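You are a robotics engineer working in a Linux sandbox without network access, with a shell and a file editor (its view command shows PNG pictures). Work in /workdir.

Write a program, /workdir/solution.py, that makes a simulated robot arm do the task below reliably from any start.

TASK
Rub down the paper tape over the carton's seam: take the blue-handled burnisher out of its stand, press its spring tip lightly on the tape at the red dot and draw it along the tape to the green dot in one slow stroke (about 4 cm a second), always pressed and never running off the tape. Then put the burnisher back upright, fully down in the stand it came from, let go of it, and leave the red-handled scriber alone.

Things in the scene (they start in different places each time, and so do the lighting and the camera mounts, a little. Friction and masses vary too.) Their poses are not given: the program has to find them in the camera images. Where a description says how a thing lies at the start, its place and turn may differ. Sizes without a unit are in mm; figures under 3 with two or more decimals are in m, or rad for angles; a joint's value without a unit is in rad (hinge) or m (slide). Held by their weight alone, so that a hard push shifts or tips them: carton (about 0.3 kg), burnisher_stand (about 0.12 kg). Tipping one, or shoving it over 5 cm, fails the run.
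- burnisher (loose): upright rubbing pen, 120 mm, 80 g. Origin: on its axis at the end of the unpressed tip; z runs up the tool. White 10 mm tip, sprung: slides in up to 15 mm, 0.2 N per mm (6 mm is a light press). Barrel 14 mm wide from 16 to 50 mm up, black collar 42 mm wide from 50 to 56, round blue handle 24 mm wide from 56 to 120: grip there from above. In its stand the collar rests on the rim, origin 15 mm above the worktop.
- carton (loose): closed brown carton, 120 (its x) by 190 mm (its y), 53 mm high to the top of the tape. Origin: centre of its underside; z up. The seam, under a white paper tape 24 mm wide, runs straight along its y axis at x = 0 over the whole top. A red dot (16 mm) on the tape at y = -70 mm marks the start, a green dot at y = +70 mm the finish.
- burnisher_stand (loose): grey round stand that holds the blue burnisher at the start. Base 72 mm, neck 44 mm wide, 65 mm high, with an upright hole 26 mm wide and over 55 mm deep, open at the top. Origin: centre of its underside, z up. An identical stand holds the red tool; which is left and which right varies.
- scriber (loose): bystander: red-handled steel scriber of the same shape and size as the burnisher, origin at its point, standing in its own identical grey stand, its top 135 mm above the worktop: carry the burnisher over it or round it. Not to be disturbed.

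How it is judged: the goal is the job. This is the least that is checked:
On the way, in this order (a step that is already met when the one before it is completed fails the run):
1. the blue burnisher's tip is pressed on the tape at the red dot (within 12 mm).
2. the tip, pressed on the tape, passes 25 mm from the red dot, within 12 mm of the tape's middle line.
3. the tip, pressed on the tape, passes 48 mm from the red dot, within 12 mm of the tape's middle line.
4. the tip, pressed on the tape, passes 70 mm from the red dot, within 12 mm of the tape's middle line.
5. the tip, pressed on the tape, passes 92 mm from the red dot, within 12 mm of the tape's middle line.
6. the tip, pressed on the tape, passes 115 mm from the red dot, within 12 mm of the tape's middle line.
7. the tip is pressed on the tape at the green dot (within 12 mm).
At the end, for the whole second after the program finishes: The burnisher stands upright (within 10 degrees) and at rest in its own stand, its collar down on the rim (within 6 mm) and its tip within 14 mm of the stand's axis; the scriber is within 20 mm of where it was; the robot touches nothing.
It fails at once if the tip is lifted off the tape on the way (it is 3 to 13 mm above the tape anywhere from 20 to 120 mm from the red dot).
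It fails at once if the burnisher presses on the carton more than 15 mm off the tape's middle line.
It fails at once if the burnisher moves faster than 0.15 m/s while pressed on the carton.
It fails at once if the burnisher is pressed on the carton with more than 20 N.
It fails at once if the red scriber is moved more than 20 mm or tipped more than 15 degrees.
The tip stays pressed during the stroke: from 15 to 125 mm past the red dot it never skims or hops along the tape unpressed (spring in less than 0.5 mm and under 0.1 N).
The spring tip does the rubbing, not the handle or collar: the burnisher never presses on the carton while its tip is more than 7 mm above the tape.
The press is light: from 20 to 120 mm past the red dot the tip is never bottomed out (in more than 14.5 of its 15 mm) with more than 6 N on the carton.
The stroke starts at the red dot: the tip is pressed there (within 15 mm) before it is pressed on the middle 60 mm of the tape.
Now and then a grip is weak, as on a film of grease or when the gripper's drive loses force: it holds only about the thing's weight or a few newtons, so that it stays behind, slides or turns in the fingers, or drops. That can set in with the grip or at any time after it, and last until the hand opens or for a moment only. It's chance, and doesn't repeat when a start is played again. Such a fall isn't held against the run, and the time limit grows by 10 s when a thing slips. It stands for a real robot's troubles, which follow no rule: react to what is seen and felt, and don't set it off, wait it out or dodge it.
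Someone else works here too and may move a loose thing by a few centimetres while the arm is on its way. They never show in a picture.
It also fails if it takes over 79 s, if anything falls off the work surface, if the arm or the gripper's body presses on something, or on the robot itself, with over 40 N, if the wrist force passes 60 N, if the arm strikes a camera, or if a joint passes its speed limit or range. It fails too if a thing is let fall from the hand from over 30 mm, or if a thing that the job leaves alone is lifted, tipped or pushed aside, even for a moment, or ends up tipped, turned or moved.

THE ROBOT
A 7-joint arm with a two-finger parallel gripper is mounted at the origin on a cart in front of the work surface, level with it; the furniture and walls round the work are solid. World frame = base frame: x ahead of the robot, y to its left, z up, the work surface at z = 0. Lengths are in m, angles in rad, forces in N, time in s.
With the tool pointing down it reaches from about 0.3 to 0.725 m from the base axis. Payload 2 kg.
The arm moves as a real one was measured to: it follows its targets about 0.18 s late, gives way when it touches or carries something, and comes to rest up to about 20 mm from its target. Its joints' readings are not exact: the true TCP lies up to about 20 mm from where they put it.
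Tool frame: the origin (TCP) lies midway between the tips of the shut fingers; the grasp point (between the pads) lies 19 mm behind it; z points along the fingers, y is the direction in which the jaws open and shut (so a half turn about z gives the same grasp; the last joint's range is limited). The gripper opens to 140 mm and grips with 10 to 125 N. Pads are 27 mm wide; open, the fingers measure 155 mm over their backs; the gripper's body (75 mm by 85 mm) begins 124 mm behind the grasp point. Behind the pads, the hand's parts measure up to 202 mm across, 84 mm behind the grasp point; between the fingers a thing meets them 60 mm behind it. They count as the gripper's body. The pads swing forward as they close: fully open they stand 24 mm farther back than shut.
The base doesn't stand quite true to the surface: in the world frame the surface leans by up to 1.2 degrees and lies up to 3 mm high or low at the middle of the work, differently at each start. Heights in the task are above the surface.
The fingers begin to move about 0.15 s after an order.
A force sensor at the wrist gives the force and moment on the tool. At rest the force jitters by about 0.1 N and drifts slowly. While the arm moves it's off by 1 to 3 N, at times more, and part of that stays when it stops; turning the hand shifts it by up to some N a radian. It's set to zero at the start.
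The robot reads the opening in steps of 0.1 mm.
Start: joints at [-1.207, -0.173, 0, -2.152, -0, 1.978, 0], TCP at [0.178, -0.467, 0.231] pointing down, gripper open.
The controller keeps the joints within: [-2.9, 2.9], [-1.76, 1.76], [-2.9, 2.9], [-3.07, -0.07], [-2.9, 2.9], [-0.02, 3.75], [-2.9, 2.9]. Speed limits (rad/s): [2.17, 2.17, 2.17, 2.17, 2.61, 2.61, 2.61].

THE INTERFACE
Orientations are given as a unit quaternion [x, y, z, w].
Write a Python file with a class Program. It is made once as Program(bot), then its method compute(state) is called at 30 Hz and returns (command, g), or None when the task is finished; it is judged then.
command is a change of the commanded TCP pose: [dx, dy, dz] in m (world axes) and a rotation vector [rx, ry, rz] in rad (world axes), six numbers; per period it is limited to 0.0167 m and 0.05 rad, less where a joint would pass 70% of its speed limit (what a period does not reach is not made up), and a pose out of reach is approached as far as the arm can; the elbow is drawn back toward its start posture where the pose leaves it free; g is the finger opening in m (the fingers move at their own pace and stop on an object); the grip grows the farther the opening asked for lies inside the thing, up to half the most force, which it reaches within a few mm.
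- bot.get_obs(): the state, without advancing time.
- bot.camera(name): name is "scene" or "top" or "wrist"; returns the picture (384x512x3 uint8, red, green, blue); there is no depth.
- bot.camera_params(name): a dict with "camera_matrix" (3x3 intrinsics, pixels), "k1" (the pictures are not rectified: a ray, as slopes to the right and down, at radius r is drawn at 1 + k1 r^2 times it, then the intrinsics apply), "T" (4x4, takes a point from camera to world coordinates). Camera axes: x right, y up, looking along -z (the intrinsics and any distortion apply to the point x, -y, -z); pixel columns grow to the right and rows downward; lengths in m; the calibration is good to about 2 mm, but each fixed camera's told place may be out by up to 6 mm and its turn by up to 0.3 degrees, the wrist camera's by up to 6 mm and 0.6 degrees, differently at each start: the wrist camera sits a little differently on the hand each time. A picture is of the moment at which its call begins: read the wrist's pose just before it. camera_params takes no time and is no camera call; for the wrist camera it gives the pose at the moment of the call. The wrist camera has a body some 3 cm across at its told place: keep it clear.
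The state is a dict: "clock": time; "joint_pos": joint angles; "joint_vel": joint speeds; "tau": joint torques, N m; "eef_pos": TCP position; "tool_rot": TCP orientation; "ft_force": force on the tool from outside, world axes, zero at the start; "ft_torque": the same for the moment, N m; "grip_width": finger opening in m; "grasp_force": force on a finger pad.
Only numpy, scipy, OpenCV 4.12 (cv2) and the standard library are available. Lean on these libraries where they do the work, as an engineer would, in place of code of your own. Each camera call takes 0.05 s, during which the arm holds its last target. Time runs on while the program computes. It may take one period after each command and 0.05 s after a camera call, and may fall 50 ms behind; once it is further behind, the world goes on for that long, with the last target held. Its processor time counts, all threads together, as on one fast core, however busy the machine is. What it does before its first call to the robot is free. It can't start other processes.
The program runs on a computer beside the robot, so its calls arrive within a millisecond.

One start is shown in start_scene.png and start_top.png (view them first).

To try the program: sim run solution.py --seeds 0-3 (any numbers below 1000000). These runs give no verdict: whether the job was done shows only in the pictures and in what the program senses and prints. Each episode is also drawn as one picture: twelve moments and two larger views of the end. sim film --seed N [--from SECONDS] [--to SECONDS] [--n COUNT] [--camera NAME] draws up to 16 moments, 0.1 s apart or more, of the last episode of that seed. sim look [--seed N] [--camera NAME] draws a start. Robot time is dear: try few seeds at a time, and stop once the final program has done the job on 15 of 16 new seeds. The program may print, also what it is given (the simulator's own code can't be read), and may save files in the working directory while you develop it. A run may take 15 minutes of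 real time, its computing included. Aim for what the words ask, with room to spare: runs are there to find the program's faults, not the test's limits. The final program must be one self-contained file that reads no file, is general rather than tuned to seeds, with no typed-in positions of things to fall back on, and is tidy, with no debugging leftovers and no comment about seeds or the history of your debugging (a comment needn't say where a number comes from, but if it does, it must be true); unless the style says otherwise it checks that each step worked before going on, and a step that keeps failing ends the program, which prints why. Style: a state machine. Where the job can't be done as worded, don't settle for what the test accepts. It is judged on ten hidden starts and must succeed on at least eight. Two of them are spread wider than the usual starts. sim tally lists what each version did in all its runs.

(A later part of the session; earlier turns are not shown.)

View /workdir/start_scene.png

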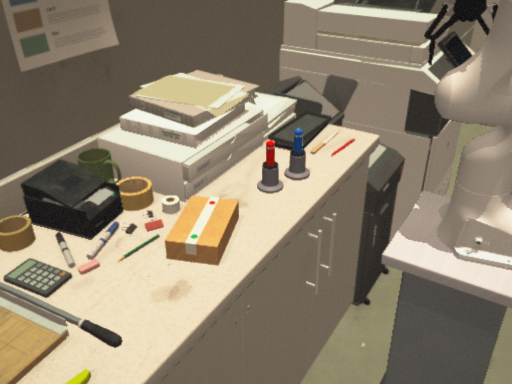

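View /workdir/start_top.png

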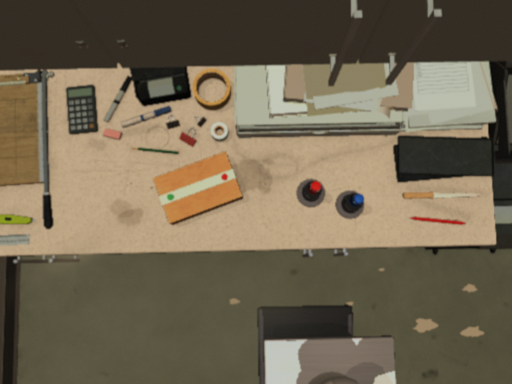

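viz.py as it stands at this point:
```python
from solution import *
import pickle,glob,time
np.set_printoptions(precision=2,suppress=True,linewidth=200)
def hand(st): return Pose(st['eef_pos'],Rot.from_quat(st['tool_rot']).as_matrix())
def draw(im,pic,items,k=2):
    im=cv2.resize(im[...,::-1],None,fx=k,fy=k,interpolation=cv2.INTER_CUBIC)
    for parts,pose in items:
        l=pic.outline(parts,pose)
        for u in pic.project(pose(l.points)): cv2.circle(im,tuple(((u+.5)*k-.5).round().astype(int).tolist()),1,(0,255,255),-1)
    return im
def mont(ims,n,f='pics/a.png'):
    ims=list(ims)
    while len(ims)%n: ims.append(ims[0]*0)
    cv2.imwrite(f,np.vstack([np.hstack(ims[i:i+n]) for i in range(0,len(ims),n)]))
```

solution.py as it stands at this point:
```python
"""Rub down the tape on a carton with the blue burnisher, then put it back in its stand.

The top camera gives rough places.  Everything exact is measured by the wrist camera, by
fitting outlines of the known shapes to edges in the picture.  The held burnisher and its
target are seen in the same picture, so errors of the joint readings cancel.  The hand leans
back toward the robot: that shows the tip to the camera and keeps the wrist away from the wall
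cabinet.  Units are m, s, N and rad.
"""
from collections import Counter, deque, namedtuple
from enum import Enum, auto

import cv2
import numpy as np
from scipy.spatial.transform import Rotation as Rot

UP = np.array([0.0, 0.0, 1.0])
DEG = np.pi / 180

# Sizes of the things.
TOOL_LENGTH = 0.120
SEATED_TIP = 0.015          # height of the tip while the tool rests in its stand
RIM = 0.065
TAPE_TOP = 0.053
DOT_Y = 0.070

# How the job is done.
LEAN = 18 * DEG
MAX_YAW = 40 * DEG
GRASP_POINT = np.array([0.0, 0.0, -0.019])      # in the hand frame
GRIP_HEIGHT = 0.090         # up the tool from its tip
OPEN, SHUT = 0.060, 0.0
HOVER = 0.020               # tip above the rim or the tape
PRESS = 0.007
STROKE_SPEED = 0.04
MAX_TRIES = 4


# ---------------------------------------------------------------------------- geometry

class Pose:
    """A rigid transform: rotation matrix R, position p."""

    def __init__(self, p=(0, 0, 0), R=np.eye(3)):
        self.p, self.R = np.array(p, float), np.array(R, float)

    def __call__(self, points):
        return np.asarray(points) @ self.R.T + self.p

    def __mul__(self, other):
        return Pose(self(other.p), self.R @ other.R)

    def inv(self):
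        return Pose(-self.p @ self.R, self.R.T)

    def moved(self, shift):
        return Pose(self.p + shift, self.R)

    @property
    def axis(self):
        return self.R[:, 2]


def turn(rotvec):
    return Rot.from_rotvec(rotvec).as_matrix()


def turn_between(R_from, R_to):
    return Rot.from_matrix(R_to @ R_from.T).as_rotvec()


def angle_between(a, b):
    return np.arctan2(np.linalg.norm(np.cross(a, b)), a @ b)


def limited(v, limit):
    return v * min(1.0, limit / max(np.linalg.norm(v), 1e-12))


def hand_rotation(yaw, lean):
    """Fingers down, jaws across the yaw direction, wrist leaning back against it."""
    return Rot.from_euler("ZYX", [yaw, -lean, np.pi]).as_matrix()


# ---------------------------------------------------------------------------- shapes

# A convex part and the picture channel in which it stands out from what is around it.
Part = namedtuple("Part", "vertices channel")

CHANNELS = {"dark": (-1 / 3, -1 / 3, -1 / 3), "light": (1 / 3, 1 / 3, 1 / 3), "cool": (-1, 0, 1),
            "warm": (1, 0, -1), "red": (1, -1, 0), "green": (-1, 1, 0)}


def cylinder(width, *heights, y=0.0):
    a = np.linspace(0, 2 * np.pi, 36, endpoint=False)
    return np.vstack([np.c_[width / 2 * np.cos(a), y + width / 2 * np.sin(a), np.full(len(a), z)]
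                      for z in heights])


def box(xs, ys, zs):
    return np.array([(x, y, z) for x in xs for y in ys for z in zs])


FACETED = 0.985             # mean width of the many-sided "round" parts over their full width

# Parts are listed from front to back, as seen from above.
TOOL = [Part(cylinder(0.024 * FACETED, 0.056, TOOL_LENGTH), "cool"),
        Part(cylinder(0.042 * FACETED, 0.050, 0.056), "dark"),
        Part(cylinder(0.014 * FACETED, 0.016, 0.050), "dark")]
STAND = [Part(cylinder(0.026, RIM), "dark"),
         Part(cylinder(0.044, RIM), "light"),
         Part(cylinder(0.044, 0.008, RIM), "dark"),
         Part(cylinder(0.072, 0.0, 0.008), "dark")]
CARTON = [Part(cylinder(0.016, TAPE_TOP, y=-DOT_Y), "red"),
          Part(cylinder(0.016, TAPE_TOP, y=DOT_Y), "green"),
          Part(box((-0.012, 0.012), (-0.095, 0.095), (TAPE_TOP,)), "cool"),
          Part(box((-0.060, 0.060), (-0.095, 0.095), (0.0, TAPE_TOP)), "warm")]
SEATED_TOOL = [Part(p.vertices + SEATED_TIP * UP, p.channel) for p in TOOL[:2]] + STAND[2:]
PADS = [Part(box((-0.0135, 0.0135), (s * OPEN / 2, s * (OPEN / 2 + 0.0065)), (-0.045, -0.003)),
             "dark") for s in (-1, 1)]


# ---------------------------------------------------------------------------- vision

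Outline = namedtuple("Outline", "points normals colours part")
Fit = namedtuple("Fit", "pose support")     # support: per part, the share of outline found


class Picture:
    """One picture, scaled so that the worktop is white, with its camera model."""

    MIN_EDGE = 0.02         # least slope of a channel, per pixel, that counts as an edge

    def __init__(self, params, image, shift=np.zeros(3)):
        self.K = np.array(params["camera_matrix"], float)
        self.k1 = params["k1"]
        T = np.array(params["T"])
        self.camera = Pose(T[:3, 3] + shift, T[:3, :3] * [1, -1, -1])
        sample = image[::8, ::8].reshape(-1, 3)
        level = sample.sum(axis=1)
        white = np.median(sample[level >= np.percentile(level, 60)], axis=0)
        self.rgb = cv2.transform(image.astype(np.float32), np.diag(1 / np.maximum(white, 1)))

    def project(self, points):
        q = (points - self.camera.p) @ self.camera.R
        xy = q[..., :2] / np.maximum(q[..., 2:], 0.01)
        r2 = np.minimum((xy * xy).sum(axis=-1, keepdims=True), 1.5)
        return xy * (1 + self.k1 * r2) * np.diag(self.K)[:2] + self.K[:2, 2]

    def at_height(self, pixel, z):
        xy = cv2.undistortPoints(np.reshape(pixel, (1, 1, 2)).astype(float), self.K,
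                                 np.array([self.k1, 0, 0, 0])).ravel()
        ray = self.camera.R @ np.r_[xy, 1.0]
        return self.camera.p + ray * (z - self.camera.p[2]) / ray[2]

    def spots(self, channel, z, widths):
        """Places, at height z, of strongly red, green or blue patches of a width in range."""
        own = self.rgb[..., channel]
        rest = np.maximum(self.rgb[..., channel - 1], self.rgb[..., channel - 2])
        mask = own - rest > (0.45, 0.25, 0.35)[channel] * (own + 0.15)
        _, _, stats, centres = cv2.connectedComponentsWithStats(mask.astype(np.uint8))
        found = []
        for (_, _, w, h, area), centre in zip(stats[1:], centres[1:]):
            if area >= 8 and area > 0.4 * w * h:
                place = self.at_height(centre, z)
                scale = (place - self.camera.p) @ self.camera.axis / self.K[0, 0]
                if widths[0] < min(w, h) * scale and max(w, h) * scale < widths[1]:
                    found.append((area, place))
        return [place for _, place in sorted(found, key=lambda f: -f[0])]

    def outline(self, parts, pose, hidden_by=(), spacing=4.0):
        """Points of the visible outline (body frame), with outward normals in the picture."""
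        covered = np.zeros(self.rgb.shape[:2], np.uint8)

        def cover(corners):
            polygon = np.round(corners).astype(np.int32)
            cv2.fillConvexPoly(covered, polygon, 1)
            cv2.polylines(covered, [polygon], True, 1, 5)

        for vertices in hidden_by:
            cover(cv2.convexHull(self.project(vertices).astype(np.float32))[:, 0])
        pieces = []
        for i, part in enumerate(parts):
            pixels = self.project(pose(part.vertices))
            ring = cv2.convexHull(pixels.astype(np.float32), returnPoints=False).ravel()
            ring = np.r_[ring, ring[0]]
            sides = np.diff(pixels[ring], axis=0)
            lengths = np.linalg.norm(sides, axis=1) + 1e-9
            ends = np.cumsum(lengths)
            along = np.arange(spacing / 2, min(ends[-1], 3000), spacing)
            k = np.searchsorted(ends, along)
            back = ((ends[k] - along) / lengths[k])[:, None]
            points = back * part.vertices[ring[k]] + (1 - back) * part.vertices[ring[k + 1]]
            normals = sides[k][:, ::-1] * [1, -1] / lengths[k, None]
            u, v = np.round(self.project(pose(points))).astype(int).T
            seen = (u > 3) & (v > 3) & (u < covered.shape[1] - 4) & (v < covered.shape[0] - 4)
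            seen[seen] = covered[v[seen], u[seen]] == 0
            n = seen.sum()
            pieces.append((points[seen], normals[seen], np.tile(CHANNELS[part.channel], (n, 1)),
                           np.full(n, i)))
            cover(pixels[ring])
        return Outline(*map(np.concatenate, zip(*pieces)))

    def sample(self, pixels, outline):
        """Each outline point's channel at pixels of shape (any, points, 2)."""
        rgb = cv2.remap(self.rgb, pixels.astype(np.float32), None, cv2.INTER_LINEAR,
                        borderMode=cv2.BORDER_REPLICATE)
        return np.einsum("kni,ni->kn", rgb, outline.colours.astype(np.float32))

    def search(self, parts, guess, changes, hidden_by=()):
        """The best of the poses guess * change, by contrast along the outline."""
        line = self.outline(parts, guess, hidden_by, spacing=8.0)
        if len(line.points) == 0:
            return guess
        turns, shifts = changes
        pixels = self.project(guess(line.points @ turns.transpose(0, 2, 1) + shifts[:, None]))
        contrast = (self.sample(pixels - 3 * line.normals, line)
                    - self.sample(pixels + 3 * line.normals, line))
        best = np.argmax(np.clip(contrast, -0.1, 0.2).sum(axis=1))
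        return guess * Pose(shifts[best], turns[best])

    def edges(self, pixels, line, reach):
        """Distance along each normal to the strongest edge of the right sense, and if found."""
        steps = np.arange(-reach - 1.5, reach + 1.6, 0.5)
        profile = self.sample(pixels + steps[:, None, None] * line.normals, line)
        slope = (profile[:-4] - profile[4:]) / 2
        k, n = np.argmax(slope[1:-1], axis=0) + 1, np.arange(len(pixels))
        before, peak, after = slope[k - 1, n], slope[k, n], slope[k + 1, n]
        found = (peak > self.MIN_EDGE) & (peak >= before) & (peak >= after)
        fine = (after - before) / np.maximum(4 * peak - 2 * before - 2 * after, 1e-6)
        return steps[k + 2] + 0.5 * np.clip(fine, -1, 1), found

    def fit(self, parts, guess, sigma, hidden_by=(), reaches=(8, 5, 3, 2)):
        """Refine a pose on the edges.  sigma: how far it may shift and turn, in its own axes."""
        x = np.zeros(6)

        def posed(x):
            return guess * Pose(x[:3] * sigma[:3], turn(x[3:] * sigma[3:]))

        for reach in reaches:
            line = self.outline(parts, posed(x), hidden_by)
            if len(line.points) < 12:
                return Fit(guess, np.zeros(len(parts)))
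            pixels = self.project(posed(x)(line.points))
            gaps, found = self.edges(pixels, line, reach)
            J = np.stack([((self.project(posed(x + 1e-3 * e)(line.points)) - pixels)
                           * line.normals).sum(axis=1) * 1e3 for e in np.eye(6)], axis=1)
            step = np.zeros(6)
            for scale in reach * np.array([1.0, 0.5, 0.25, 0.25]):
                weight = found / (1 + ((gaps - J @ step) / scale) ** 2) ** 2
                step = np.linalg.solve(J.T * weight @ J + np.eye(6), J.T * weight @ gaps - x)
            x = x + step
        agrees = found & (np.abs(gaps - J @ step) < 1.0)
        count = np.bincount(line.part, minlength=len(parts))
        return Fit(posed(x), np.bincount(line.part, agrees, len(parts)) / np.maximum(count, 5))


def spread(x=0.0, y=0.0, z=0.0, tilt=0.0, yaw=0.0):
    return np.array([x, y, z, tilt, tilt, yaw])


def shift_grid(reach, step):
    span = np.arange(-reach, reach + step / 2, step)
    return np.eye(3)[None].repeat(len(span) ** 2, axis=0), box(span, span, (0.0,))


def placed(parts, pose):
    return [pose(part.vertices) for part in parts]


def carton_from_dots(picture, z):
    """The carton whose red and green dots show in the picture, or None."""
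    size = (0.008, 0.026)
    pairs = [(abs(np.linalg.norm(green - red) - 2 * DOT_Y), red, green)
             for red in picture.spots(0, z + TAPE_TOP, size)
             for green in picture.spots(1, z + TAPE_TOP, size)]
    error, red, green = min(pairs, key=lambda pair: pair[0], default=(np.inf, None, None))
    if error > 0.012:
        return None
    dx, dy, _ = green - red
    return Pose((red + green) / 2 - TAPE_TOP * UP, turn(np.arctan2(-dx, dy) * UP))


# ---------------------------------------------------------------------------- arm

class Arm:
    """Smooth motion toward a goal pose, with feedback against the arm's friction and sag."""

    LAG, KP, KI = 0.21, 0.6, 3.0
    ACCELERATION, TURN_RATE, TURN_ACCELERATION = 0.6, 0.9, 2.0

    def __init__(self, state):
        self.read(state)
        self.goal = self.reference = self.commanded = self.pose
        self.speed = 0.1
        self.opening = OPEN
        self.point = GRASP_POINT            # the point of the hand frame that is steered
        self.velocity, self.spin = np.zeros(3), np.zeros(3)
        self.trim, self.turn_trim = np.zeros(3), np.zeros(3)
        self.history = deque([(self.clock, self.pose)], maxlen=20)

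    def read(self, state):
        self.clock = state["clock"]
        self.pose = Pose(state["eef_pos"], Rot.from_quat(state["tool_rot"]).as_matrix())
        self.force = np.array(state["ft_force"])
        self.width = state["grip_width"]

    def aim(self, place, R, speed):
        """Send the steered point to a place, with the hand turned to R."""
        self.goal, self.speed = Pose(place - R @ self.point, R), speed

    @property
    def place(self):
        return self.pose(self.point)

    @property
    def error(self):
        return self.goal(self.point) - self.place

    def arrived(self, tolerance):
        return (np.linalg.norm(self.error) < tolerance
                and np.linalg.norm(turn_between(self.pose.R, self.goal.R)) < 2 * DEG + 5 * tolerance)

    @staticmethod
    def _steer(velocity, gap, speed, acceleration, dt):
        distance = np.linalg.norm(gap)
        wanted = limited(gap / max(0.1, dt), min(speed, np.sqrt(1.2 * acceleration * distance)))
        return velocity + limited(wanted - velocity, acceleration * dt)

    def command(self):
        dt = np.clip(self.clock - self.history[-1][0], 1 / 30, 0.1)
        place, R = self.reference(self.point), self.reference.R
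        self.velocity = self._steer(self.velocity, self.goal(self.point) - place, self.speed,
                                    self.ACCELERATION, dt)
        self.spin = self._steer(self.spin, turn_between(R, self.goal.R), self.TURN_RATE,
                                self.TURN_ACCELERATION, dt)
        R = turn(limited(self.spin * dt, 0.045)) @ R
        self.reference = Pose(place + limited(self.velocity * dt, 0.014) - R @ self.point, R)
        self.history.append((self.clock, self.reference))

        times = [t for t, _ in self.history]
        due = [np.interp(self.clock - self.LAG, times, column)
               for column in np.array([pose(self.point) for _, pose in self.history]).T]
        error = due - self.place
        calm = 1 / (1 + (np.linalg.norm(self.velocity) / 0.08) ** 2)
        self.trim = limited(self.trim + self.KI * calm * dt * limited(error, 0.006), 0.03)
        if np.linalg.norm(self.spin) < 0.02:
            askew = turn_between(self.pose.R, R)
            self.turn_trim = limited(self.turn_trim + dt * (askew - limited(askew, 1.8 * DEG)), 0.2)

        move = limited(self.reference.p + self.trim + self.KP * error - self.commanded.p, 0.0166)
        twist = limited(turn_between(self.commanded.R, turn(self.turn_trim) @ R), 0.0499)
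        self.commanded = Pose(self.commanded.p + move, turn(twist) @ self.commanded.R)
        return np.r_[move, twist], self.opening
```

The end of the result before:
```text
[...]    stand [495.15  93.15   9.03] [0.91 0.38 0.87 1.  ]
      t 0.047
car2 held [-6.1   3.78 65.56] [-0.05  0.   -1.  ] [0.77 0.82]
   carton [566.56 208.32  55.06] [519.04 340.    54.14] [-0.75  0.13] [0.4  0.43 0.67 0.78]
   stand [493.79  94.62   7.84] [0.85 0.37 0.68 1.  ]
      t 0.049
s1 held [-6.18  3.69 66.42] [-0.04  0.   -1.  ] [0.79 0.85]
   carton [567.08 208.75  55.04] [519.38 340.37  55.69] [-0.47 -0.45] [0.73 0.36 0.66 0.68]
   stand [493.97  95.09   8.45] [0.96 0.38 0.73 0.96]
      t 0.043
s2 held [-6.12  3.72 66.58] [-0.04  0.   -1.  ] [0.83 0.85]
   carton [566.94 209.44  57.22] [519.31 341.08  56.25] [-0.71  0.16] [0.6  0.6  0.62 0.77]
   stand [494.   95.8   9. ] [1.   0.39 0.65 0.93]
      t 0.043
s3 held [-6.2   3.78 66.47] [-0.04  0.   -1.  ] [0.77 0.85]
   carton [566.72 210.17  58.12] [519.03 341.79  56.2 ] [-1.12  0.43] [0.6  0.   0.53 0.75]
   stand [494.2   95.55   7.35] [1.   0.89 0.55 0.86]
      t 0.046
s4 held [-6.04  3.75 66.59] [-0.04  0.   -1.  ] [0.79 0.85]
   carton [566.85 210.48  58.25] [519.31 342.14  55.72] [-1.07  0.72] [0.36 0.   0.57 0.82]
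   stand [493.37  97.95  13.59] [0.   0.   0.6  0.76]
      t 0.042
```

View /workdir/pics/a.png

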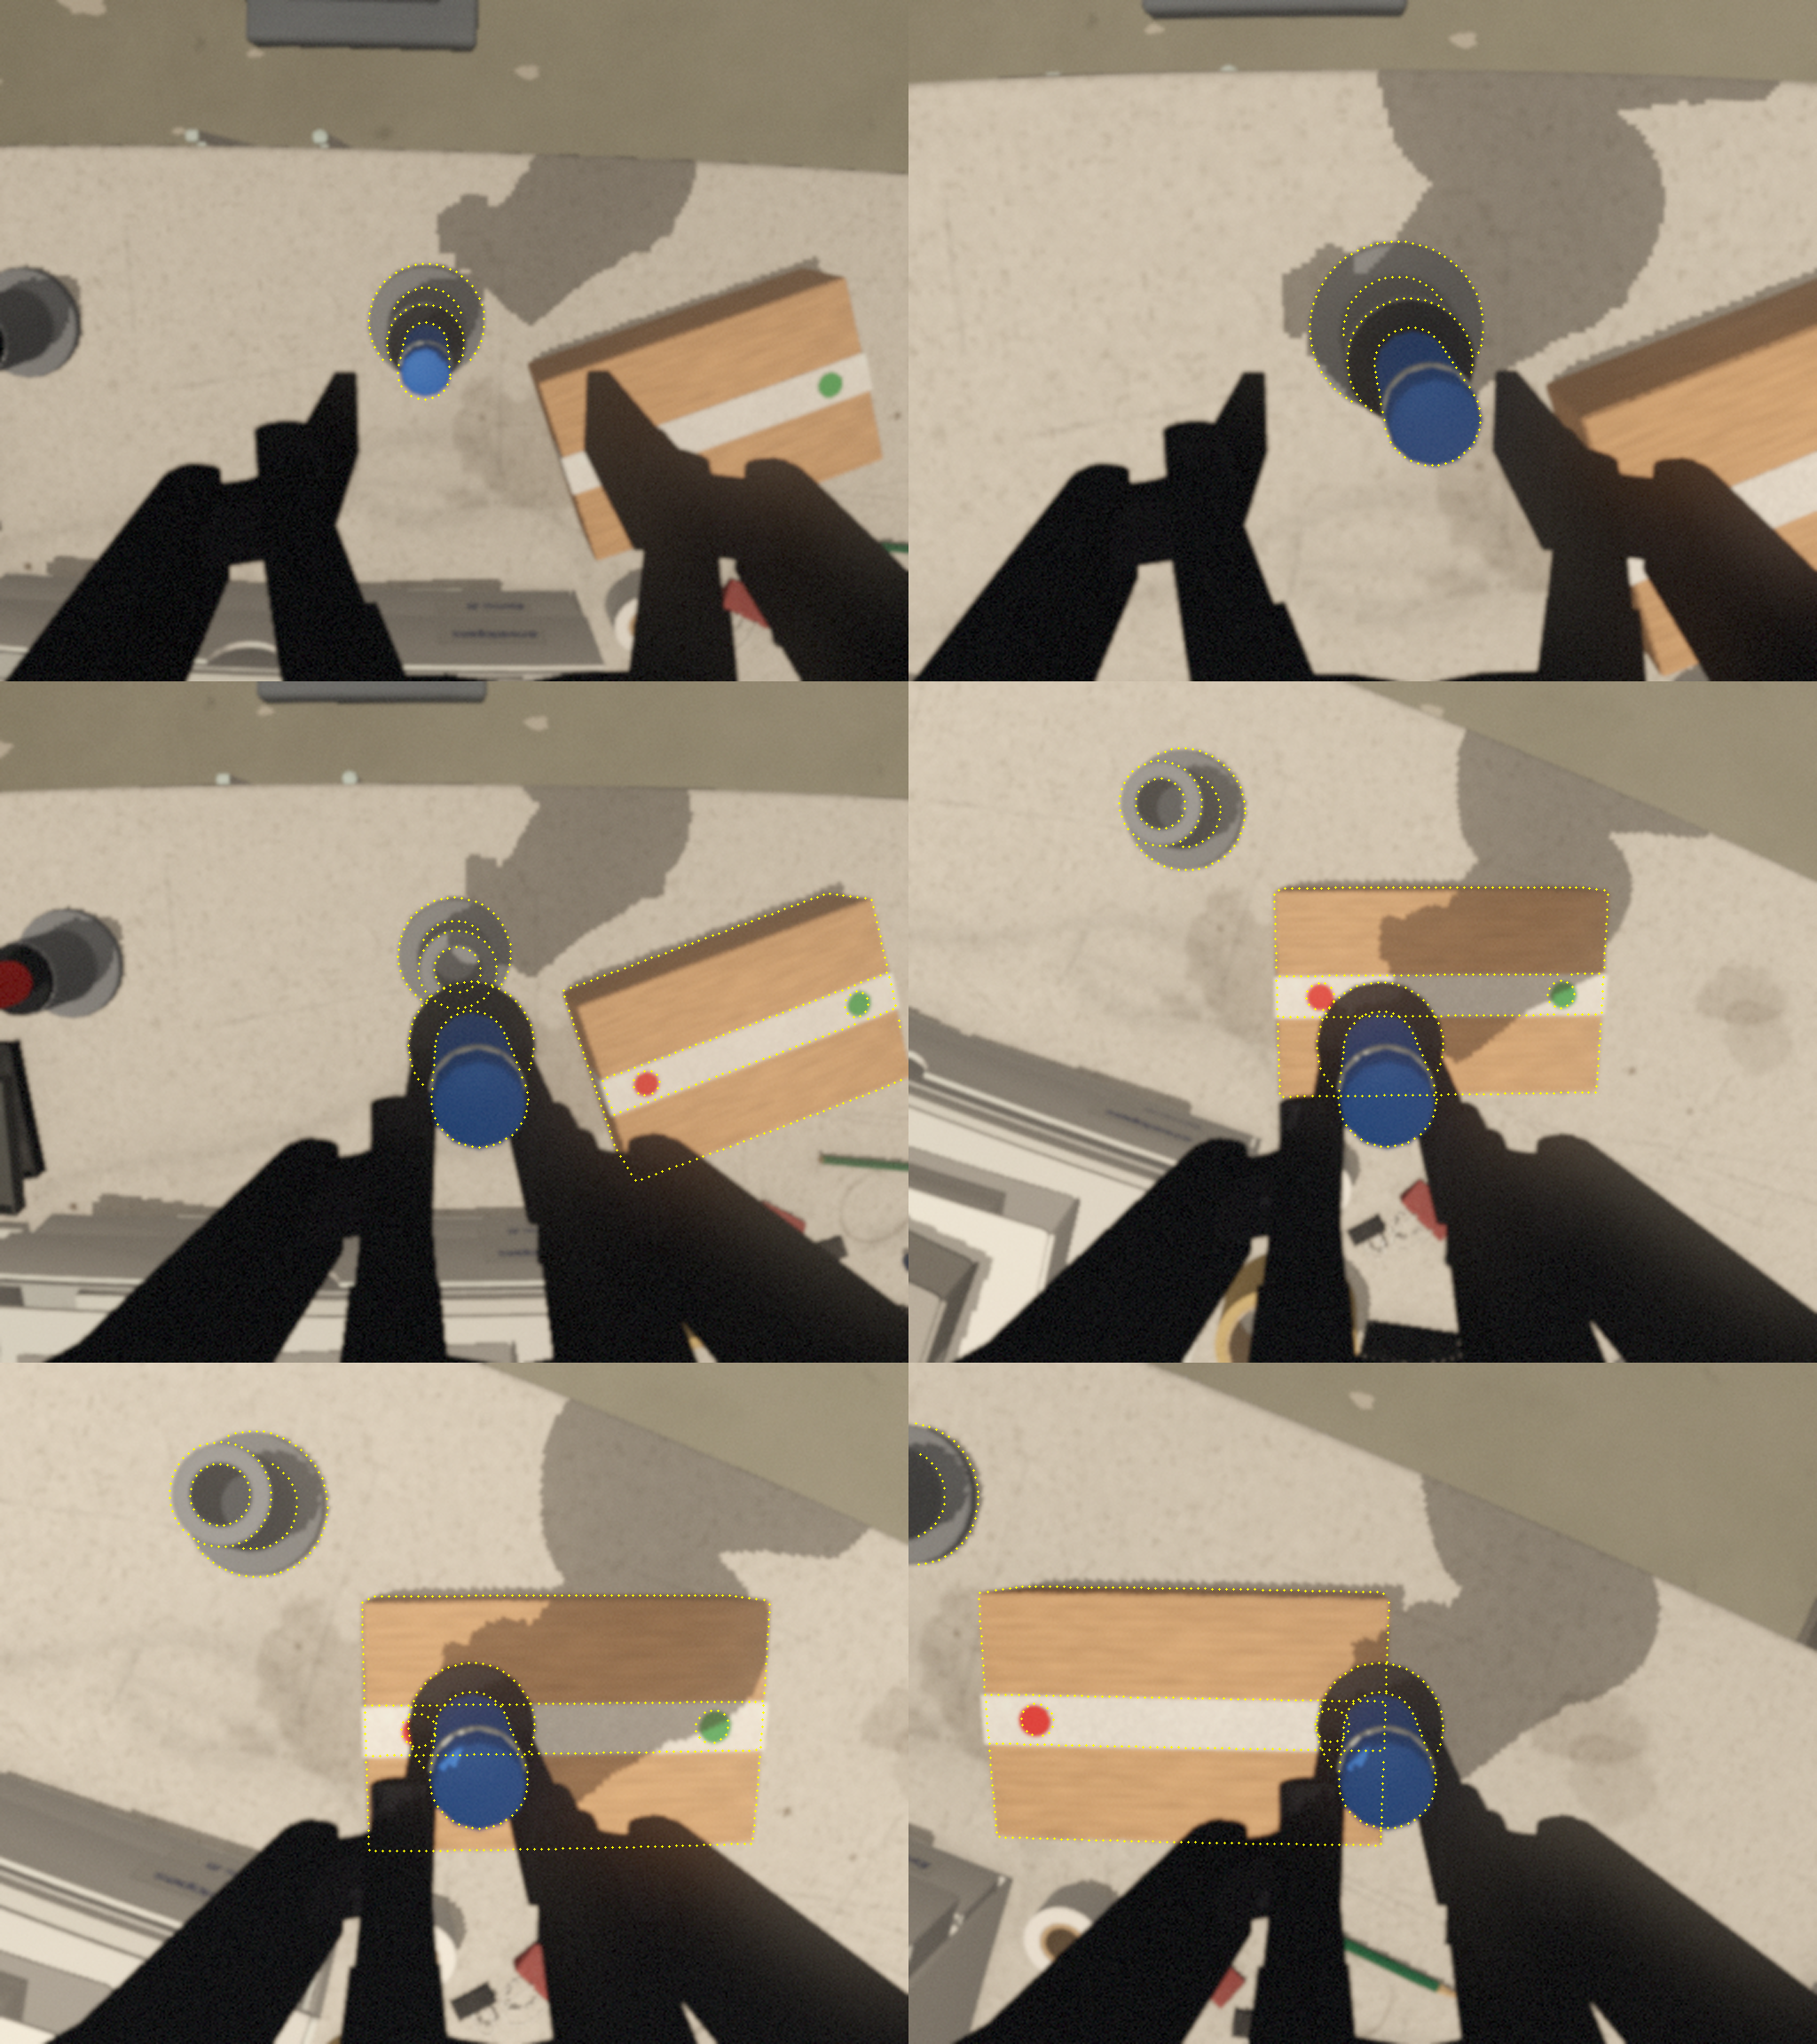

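```bash
cd /workdir; python3 - <<'E'
s=open('solution.py').read()
s=s.replace('''SEATED_TOOL = [Part(p.vertices + SEATED_TIP * UP, p.channel) for p in TOOL[:2]] + STAND[2:]
''','''SEATED_TOOL = [Part(p.vertices + SEATED_TIP * UP, p.channel) for p in TOOL[:2]] + STAND[2:]
SEATED_SCRIBER = [Part(SEATED_TOOL[0].vertices, "red")] + SEATED_TOOL[1:]
''')
s=s.replace('''HOVER = 0.020               # tip above the rim or the tape
''','''LOOK_RISE = 0.085           # the open hand looks from this far above its grip
LOW_CARRY, HIGH_CARRY = 0.088, 0.160            # tip heights: past the scriber, over it
''')
s=s.replace('''MAX_TRIES = 4
''','''LOOK_PERIOD = 0.2
MAX_TRIES = 4
''')
s=s.replace('''# ---------------------------------------------------------------------------- arm
''','''def tool_in_stand(picture, parts, colour, z):
    """The stand that holds the tool with a handle of this colour, or None."""
    top = SEATED_TIP + TOOL_LENGTH - 0.01
    best, best_support = None, 0.45
    for spot in picture.spots(colour, z + top, (0.010, 0.075))[:5]:
        guess = picture.search(parts, Pose(spot - top * UP), shift_grid(0.018, 0.003))
        fit = picture.fit(parts, guess, spread(0.01, 0.01, 0.01, 0.01), reaches=(5, 3, 2))
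        support = fit.support[[0, 3]]
        if support.min() > 0.25 and support.mean() > best_support:
            best, best_support = fit.pose, support.mean()
    return best


# ---------------------------------------------------------------------------- arm
''')
s+='''

# ---------------------------------------------------------------------------- the job

class State(Enum):
    SURVEY = auto()
    APPROACH = auto()
    GRASP = auto()
    LIFT = auto()
    CARRY = auto()
    PRESS = auto()
    STROKE = auto()
    RETURN = auto()
    INSERT = auto()
    RELEASE = auto()
    DONE = auto()


class GiveUp(Exception):
    pass


class Dropped(Exception):
    pass


class Program:
    """Each state is a generator that yields once per control period and returns the next state."""

    def __init__(self, bot):
        cv2.setNumThreads(1)
        self.bot = bot
        self.arm = None
        self.steps = self.run()
        self.state = State.SURVEY
        self.failures = Counter()
        self.last_look = -np.inf
        self.camera_shift = None        # correction of the wrist camera's place, hand frame
        self.yaw = 0.0
        self.stand = self.carton = self.scriber = None
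        self.tool = None                # its pose in the world while it is not held
        self.held = None                # its pose in the hand while it is
        self.gripped = None             # the same, as the fingers closed
        self.misses = 0
        self.stroked = False

    def compute(self, state):
        if self.arm is None:
            self.arm = Arm(state)
        self.arm.read(state)
        return self.arm.command() if next(self.steps, False) is None else None

    def run(self):
        try:
            while self.state is not State.DONE:
                self.say(self.state.name)
                try:
                    self.state = yield from getattr(self, self.state.name.lower())()
                except Dropped:
                    raise GiveUp("dropped")
            self.say("done: the tape is rubbed down and the burnisher is back in its stand")
        except GiveUp as reason:
            self.say(f"giving up in {self.state.name}: {reason}")

    def say(self, text):
        print(f"{self.arm.clock:5.1f} s  {text}")

    def retry(self, reason, state):
        self.say(reason)
        self.failures[reason] += 1
        if self.failures[reason] >= MAX_TRIES:
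            raise GiveUp(f"{reason} ({MAX_TRIES} times)")
        return state

    # ------------------------------------------------------------------------ seeing

    def look(self):
        """A wrist picture and the hand's pose at its moment.  Also checks the held tool."""
        self.arm.read(self.bot.get_obs())
        hand, self.last_look = self.arm.pose, self.arm.clock
        shift = np.zeros(3) if self.camera_shift is None else hand.R @ self.camera_shift
        picture = Picture(self.bot.camera_params("wrist"), self.bot.camera("wrist"), shift)
        picture.hidden = []
        if self.held is not None:
            self.see_held(picture, hand)
        self.arm.read(self.bot.get_obs())
        return picture, hand

    def look_due(self):
        return self.arm.clock - self.last_look >= LOOK_PERIOD

    def calibrate(self, picture, hand):
        """Correct the wrist camera's told place by where it sees the finger pads."""
        guess = picture.search(PADS, hand, shift_grid(0.010, 0.001))
        fit = picture.fit(PADS, guess, spread(0.003, 0.003, 0.004), reaches=(3, 2, 2))
        shift = -hand.inv()(fit.pose.p)
        if fit.support.min() > 0.2 and np.linalg.norm(shift) < 0.013:
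            self.camera_shift = shift

    def see_held(self, picture, hand):
        sigma = np.array([0.005, 0.002, 0.005, 0.02, 0.05, 0.0])
        fit = picture.fit(TOOL, hand * self.held, sigma, reaches=(5, 3, 2))
        if fit.support[:2].min() < 0.45:
            grip = GRIP_HEIGHT * UP
            moves = [(turn([0, tilt, 0]), slide) for tilt in np.arange(-36, 37, 4) * DEG
                     for slide in box(np.arange(-3, 4) * 0.003, (0,), np.arange(-13, 6) * 0.004)]
            changes = (np.array([R for R, _ in moves]),
                       np.array([slide + grip - R @ grip for R, slide in moves]))
            fit = picture.fit(TOOL, picture.search(TOOL, hand * self.held, changes), sigma)
        if fit.support[:2].min() < 0.35:
            self.misses += 1
        else:
            self.misses = 0
            self.hold(hand.inv() * fit.pose)
        picture.hidden = placed(TOOL, hand * self.held)

    def hold(self, held):
        self.held = held
        self.arm.point = held.p

    @property
    def slipped(self):
        ends = np.array([0 * UP, TOOL_LENGTH * UP])
        return np.linalg.norm(self.held(ends) - self.gripped(ends), axis=1).max() > 0.005

    def see_seated(self, picture, near):
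        """Find the burnisher standing in its stand, and both their poses."""
        guess = self.stand if near else tool_in_stand(picture, SEATED_TOOL, 2, self.stand.p[2])
        if guess is None:
            return False
        fit = picture.fit(SEATED_TOOL, guess, spread(0.005, 0.005, 0.005, 0.005))
        tool = picture.fit(TOOL[:2], fit.pose.moved(SEATED_TIP * fit.pose.axis),
                           spread(0.005, 0.005, 0.001, 0.005))
        stand = picture.fit(STAND[2:], fit.pose, spread(0.005, 0.005, 0.001),
                            placed(TOOL[:2], tool.pose))
        if tool.support[0] < 0.45 or stand.support[1] < 0.35:
            return False
        self.tool, self.stand = tool.pose, stand.pose
        return True

    def see_stand(self, picture, near):
        """Find the empty stand."""
        guess = self.stand
        if not near:
            guess = picture.search(STAND, guess, shift_grid(0.063, 0.0035), picture.hidden)
        fit = picture.fit(STAND, guess, spread(0.005, 0.005, 0.003, 0.003), picture.hidden,
                          (5, 3, 2))
        if fit.support[3] < 0.45 or fit.support[:3].mean() < 0.25:
            return False
        self.stand = fit.pose
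        return True

    def see_carton(self, picture, near):
        guesses = [self.carton]
        if not near:
            guesses.insert(0, carton_from_dots(picture, self.stand.p[2]))
        for guess in filter(None, guesses):
            fit = picture.fit(CARTON, guess, spread(0.01, 0.01, 0.01, 0.02, 0.05), picture.hidden,
                              (5, 3, 2) if near else (10, 5, 3, 2))
            if fit.support[2:].min() > 0.4 and fit.support[:2].max() > 0.3:
                self.carton = fit.pose
                return True
        return False

    # ------------------------------------------------------------------------ moving

    def rotation(self):
        """The hand's working turn, corrected if the tool has turned in the fingers."""
        R = hand_rotation(self.yaw, LEAN)
        if self.held is not None:
            askew = Rot.align_vectors(UP, R @ self.held.axis)[0].as_rotvec()
            R = turn(askew - limited(askew, 3 * DEG)) @ R
        return R

    def tick(self):
        """Let one period pass, keeping an eye on the held tool."""
        if self.held is not None:
            if self.look_due():
                self.look()
            if self.arm.width < 0.012 or self.misses >= 3:
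                raise Dropped
        yield

    def pause(self, seconds):
        end = self.arm.clock + seconds
        while self.arm.clock < end:
            yield from self.tick()

    def move(self, target, speed, tolerance, see=None, stop=None):
        """Bring the steered point to target(), which see(picture) keeps up to date.

        Returns whether it got there: not if stop() came true, see() lost its object, or the
        arm took too long.
        """
        arm = self.arm
        deadline = arm.clock + np.linalg.norm(target() - arm.place) / speed + 4.0
        blind = 0
        while arm.clock < deadline and blind < 2:
            if see and self.look_due():
                blind = 0 if see(self.look()[0], True) else blind + 1
            arm.aim(target(), self.rotation(), speed)
            if stop and stop():
                break
            if arm.arrived(tolerance):
                return True
            yield from self.tick()
        return False

    def go(self, place, speed, tolerance, stop=None):
        return self.move(lambda: place, speed, tolerance, stop=stop)

    def find(self, see):
        """Look for something anew, in up to three pictures."""
        for _ in range(3):
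            if see(self.look()[0], False):
                return True
            yield from self.pause(0.1)
        return False

    def rest_force(self):
        samples = []
        for _ in range(6):
            yield from self.tick()
            samples.append(self.arm.force[2])
        return np.mean(samples)

    def travel(self, end, stop=None):
        """Carry the tip to a place: over the scriber if that stands near the way."""
        start = self.arm.place
        way, aside = (end - start)[:2], (self.scriber.p - start)[:2]
        length = max(np.linalg.norm(way), 1e-6)
        along, across = aside @ way / length, abs(way[0] * aside[1] - way[1] * aside[0]) / length
        over = length > 0.05 and -0.02 < along < length + 0.02 and across < 0.1
        z = self.stand.p[2] + (HIGH_CARRY if over else LOW_CARRY)
        corners = [np.r_[start[:2], z], np.r_[end[:2], z]] if over else [np.r_[start[:2], z]]
        for corner in corners:
            if not (yield from self.go(corner, 0.16, 0.014, stop)):
                return False
        return (yield from self.go(end, 0.16, 0.008, stop))

    def on_tape(self, y, height):
        return self.carton([0, y, TAPE_TOP + height])

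    # ------------------------------------------------------------------------ states

    def survey(self):
        """Rough places from the top camera."""
        picture = Picture(self.bot.camera_params("top"), self.bot.camera("top"))
        self.carton = carton_from_dots(picture, 0.0)
        self.stand = tool_in_stand(picture, SEATED_TOOL, 2, 0.0)
        self.scriber = tool_in_stand(picture, SEATED_SCRIBER, 0, 0.0)
        self.arm.read(self.bot.get_obs())
        yield
        if None in (self.carton, self.stand, self.scriber):
            return self.retry("the top camera does not show the carton and both tools", State.SURVEY)
        across = self.carton.R[:, 0] * np.sign(self.carton.R[0, 0])
        self.yaw = np.clip(np.arctan2(across[1], across[0]), -MAX_YAW, MAX_YAW)
        return State.APPROACH

    def approach(self):
        """Open hand above the burnisher; find it exactly."""
        height = SEATED_TIP + GRIP_HEIGHT + LOOK_RISE
        rough = self.stand.p
        rise = 0.02 if self.camera_shift is None else 0.0
        if not (yield from self.go(rough + (height + rise) * UP, 0.35, 0.012)):
            return self.retry("the hand did not get above the burnisher", State.APPROACH)
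        first = self.camera_shift is None
        if first:
            self.calibrate(*self.look())
            yield
        if not (yield from self.find(self.see_seated)):
            return self.retry("the wrist camera does not show the burnisher in its stand",
                              State.APPROACH)
        if first:
            offset = limited(self.stand.p - rough, 0.03)
            self.carton, self.scriber = self.carton.moved(offset), self.scriber.moved(offset)
        return State.GRASP

    def grasp(self):
        arm = self.arm
        rest = arm.force

        def bumped():
            return np.linalg.norm(arm.force - rest) > 8

        for rise, speed, tolerance in ((0.06, 0.12, 0.006), (0.0, 0.08, 0.002)):
            if not (yield from self.move(lambda: self.tool((GRIP_HEIGHT + rise) * UP), speed,
                                         tolerance, self.see_seated, bumped)):
                yield from self.go(arm.place + (LOOK_RISE - rise) * UP, 0.1, 0.01)
                return self.retry("the open hand did not get round the handle", State.APPROACH)
        arm.opening = SHUT
        yield from self.pause(0.7)
        held = arm.pose.inv() * Pose(self.tool.p, turn(self.yaw * UP))
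        self.hold(held.moved([0, -held(GRIP_HEIGHT * UP)[1], 0]))
        self.look()
        yield
        self.look()
        self.gripped = self.held
        if self.misses or not 0.018 < arm.width < 0.028:
            return self.retry("the handle is not between the fingers", State.RELEASE)
        return State.LIFT

    def lift(self):
        place = self.arm.place + (LOW_CARRY - SEATED_TIP) * self.stand.axis
        if (yield from self.go(place, 0.07, 0.008, lambda: self.slipped)):
            return State.CARRY
        return self.retry("the burnisher did not come up with the hand", State.INSERT)

    def carry(self):
        """Bring the tip above the red dot."""
        hover = LOW_CARRY - TAPE_TOP
        self.see_carton(self.look()[0], False)
        yield
        arrived = yield from self.travel(self.on_tape(-DOT_Y, hover), lambda: self.slipped)
        if arrived and not (yield from self.find(self.see_carton)):
            return self.retry("the wrist camera does not show the carton", State.CARRY)
        if arrived:
            for height, tolerance in ((hover, 0.012), (0.012, 0.003)):
                arrived = arrived and (yield from self.move(
                    lambda: self.on_tape(-DOT_Y, height), 0.06, tolerance, self.see_carton,
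                    lambda: self.slipped))
        if self.slipped:
            return self.retry("the burnisher slips in the fingers", State.RETURN)
        if not arrived:
            return self.retry("the tip did not get above the red dot", State.CARRY)
        return State.PRESS

    def press(self):
        free = yield from self.rest_force()
        self.free = free
        arrived = yield from self.move(lambda: self.on_tape(-DOT_Y, -PRESS), 0.025, 0.002,
                                       self.see_carton, lambda: self.arm.force[2] - free > 5)
        pressed = (yield from self.rest_force()) - free
        self.say(f"pressed with {pressed:.1f} N")
        if not arrived:
            return self.retry("the tip did not press on the red dot", State.CARRY)
        return State.STROKE

    def stroke(self):
        arm = self.arm
        start = arm.clock

        def target():
            return self.on_tape(min(-DOT_Y + STROKE_SPEED * (arm.clock - start), DOT_Y), -PRESS)

        while arm.clock - start < 2 * DOT_Y / STROKE_SPEED + 0.6:
            if self.look_due():
                self.see_carton(self.look()[0], True)
            arm.aim(target(), arm.goal.R, 1.4 * STROKE_SPEED)
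            yield from self.tick()
        self.stroked = True
        yield from self.go(self.on_tape(DOT_Y, LOW_CARRY - TAPE_TOP), 0.07, 0.012)
        return State.RETURN

    def return_(self):
        """Bring the tip above the stand's hole."""
        if not (yield from self.travel(self.stand(LOW_CARRY * UP))):
            return self.retry("the tip did not get back to the stand", State.RETURN)
        if not (yield from self.find(self.see_stand)):
            return self.retry("the wrist camera does not show the empty stand", State.RETURN)
        for height, tolerance in ((LOW_CARRY, 0.01), (RIM + 0.010, 0.0025)):
            if not (yield from self.move(lambda: self.stand(height * UP), 0.06, tolerance,
                                         self.see_stand)):
                return self.retry("the tip did not get above the hole", State.RETURN)
        return State.INSERT

    def insert(self):
        arm = self.arm
        free = arm.force[2]

        def touches():
            return arm.force[2] - free > 4

        def see(picture, near):
            return self.see_stand(picture, near) or True

        if (yield from self.move(lambda: self.stand((SEATED_TIP + 0.006) * UP), 0.05, 0.005,
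                                 see, touches)):
            yield from self.move(lambda: self.stand((SEATED_TIP - 0.002) * UP), 0.02, 0.002,
                                 None, touches)
        tip = self.stand.inv()(arm.place)
        self.say(f"tip in stand {tip * 1e3}")
        if tip[2] > SEATED_TIP + 0.008:
            yield from self.go(np.r_[arm.place[:2], self.stand.p[2] + LOW_CARRY], 0.06, 0.008)
            return self.retry("the burnisher did not go down into the stand", State.RETURN)
        return State.RELEASE

    def release(self):
        arm = self.arm
        self.held, self.misses, arm.point = None, 0, GRASP_POINT
        arm.aim(arm.place, arm.goal.R, 0.05)
        arm.opening = OPEN
        yield from self.pause(0.6)
        if arm.width < OPEN - 0.005:
            return self.retry("the fingers did not open", State.RELEASE)
        yield from self.go(arm.place + (LOOK_RISE if self.stroked else 0.06) * UP, 0.1, 0.008)
        if not (yield from self.find(self.see_seated)):
            raise GiveUp("the burnisher is not seen standing in its stand")
        return State.DONE if self.stroked else State.GRASP
'''
s=s.replace("RETURN","BRING_BACK").replace("def return_","def bring_back")
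open('solution.py','w').write(s)
E
cat > dev.py <<'E'
import os
exec(open('/workdir/solution.py').read()); exec(open('/workdir/rec.py').read())
np.set_printoptions(precision=1,suppress=True,linewidth=200)
Base=Program
class Program(Base):
    def __init__(s,bot):
        super().__init__(Bot(bot)); s.log=[]; s.name=None; s.t0=time.time_ns()
    def compute(s,st):
        s.bot.tag=s.state.name; n=len(s.bot.pics)
        r=super().compute(st); a=s.arm
        P=lambda p: None if p is None else (p.p,p.R)
        e=dict(st=st,state=s.state.name,t=a.clock,place=a.place,err=a.error,trim=a.trim,ref=a.reference(a.point),held=P(s.held),stand=P(s.stand),carton=P(s.carton),tool=P(s.tool),shift=s.camera_shift,npic=len(s.bot.pics),misses=s.misses,scriber=P(s.scriber))
        s.log.append(e)
        if s.name is None:
            s.name='%03d_%03d'%tuple(int(abs(v)*1e4)%1000 for v in s.bot.camera_params('top')['T'][:2,3]); print('id',s.name); s.f=open(f'/workdir/d/r_{s.name}.pkl','wb')
        pickle.dump((e,s.bot.pics[n:]),s.f); s.f.flush()
        if r is None: print('shift',None if s.camera_shift is None else s.camera_shift*1e3)
        return r
E
cat >> viz.py <<'E'
def load(n):
    f=open(f'd/r_{n}.pkl','rb'); L=[];P=[]
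    while True:
        try: e,p=pickle.load(f)
        except Exception: break
        for k in('held','stand','carton','tool','scriber'): e[k]=e[k] and Pose(*e[k])
        L.append(e); P+=[(e,)+x for x in p]
    return L,P
def picof(x):
    e,tag,cam,st,par,im=x; H=hand(st)
    return Picture(par,im,np.zeros(3) if e['shift'] is None or cam!='wrist' else H.R@e['shift']),H
E
cat > t2.py <<'E'
from viz import *
for f in sorted(glob.glob('d/start*')):
    d=pickle.load(open(f,'rb')); p=Picture(*d['top']); t=time.time()
    a=tool_in_stand(p,SEATED_TOOL,2,0);b=tool_in_stand(p,SEATED_SCRIBER,0,0)
    print(a and a.p*1e3,b and b.p*1e3,time.time()-t)
    w=Picture(*d['wrist']);H=hand(d['st'])
    PADS=[Part(box((-0.0135, 0.0135), (s * .07, s * (.07 + 0.0065)), (-0.065, -0.024)),"dark") for s in (-1, 1)]
    f=w.fit(PADS,w.search(PADS,H,shift_grid(.01,.001)),spread(.003,.003,.004),reaches=(3,2,2));print('    ',H.inv()(f.pose.p)*1e3,f.support)
E
OMP_NUM_THREADS=1 python3 t2.py
```

```text
[470.5  118.67   0.44] [ 476.76 -137.26    0.27] 0.04311704635620117
     [ 1.52  4.39 -2.59] [0.42 0.54]
[ 518.6  -153.35    0.09] [555.8   62.96   0.32] 0.04098153114318848
     [ 2.54 -1.15 -3.18] [0.49 0.51]
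[522.29  96.24   0.45] [ 475.46 -136.07    1.16] 0.0282900333404541
     [-0.72 -0.76 -1.27] [0.53 0.2 ]
[531.83  -0.46   0.55] [ 460.98 -169.69    1.2 ] 0.03455376625061035
     [ 4.16 -0.93 -0.79] [0.51 0.5 ]
[459.86 -24.3   -0.29] [551.28  27.03  -0.28] 0.0313875675201416
     [-2.37  0.03  2.01] [0.45 0.47]
[503.87 -80.53  -1.83] [ 423.4  -164.5     0.11] 0.027664899826049805
     [-4.42 -0.95  0.74] [0.45 0.49]
[561.62 -37.83  -1.03] [ 513.92 -126.64    1.69] 0.021733760833740234
     [-0.31 -1.36 -0.24] [0.31 0.27]
[ 557.4  -136.57   -1.11] [471.94  -8.15  -0.2 ] 0.03429698944091797
     [-0.18  0.34 -0.3 ] [0.6  0.25]
```

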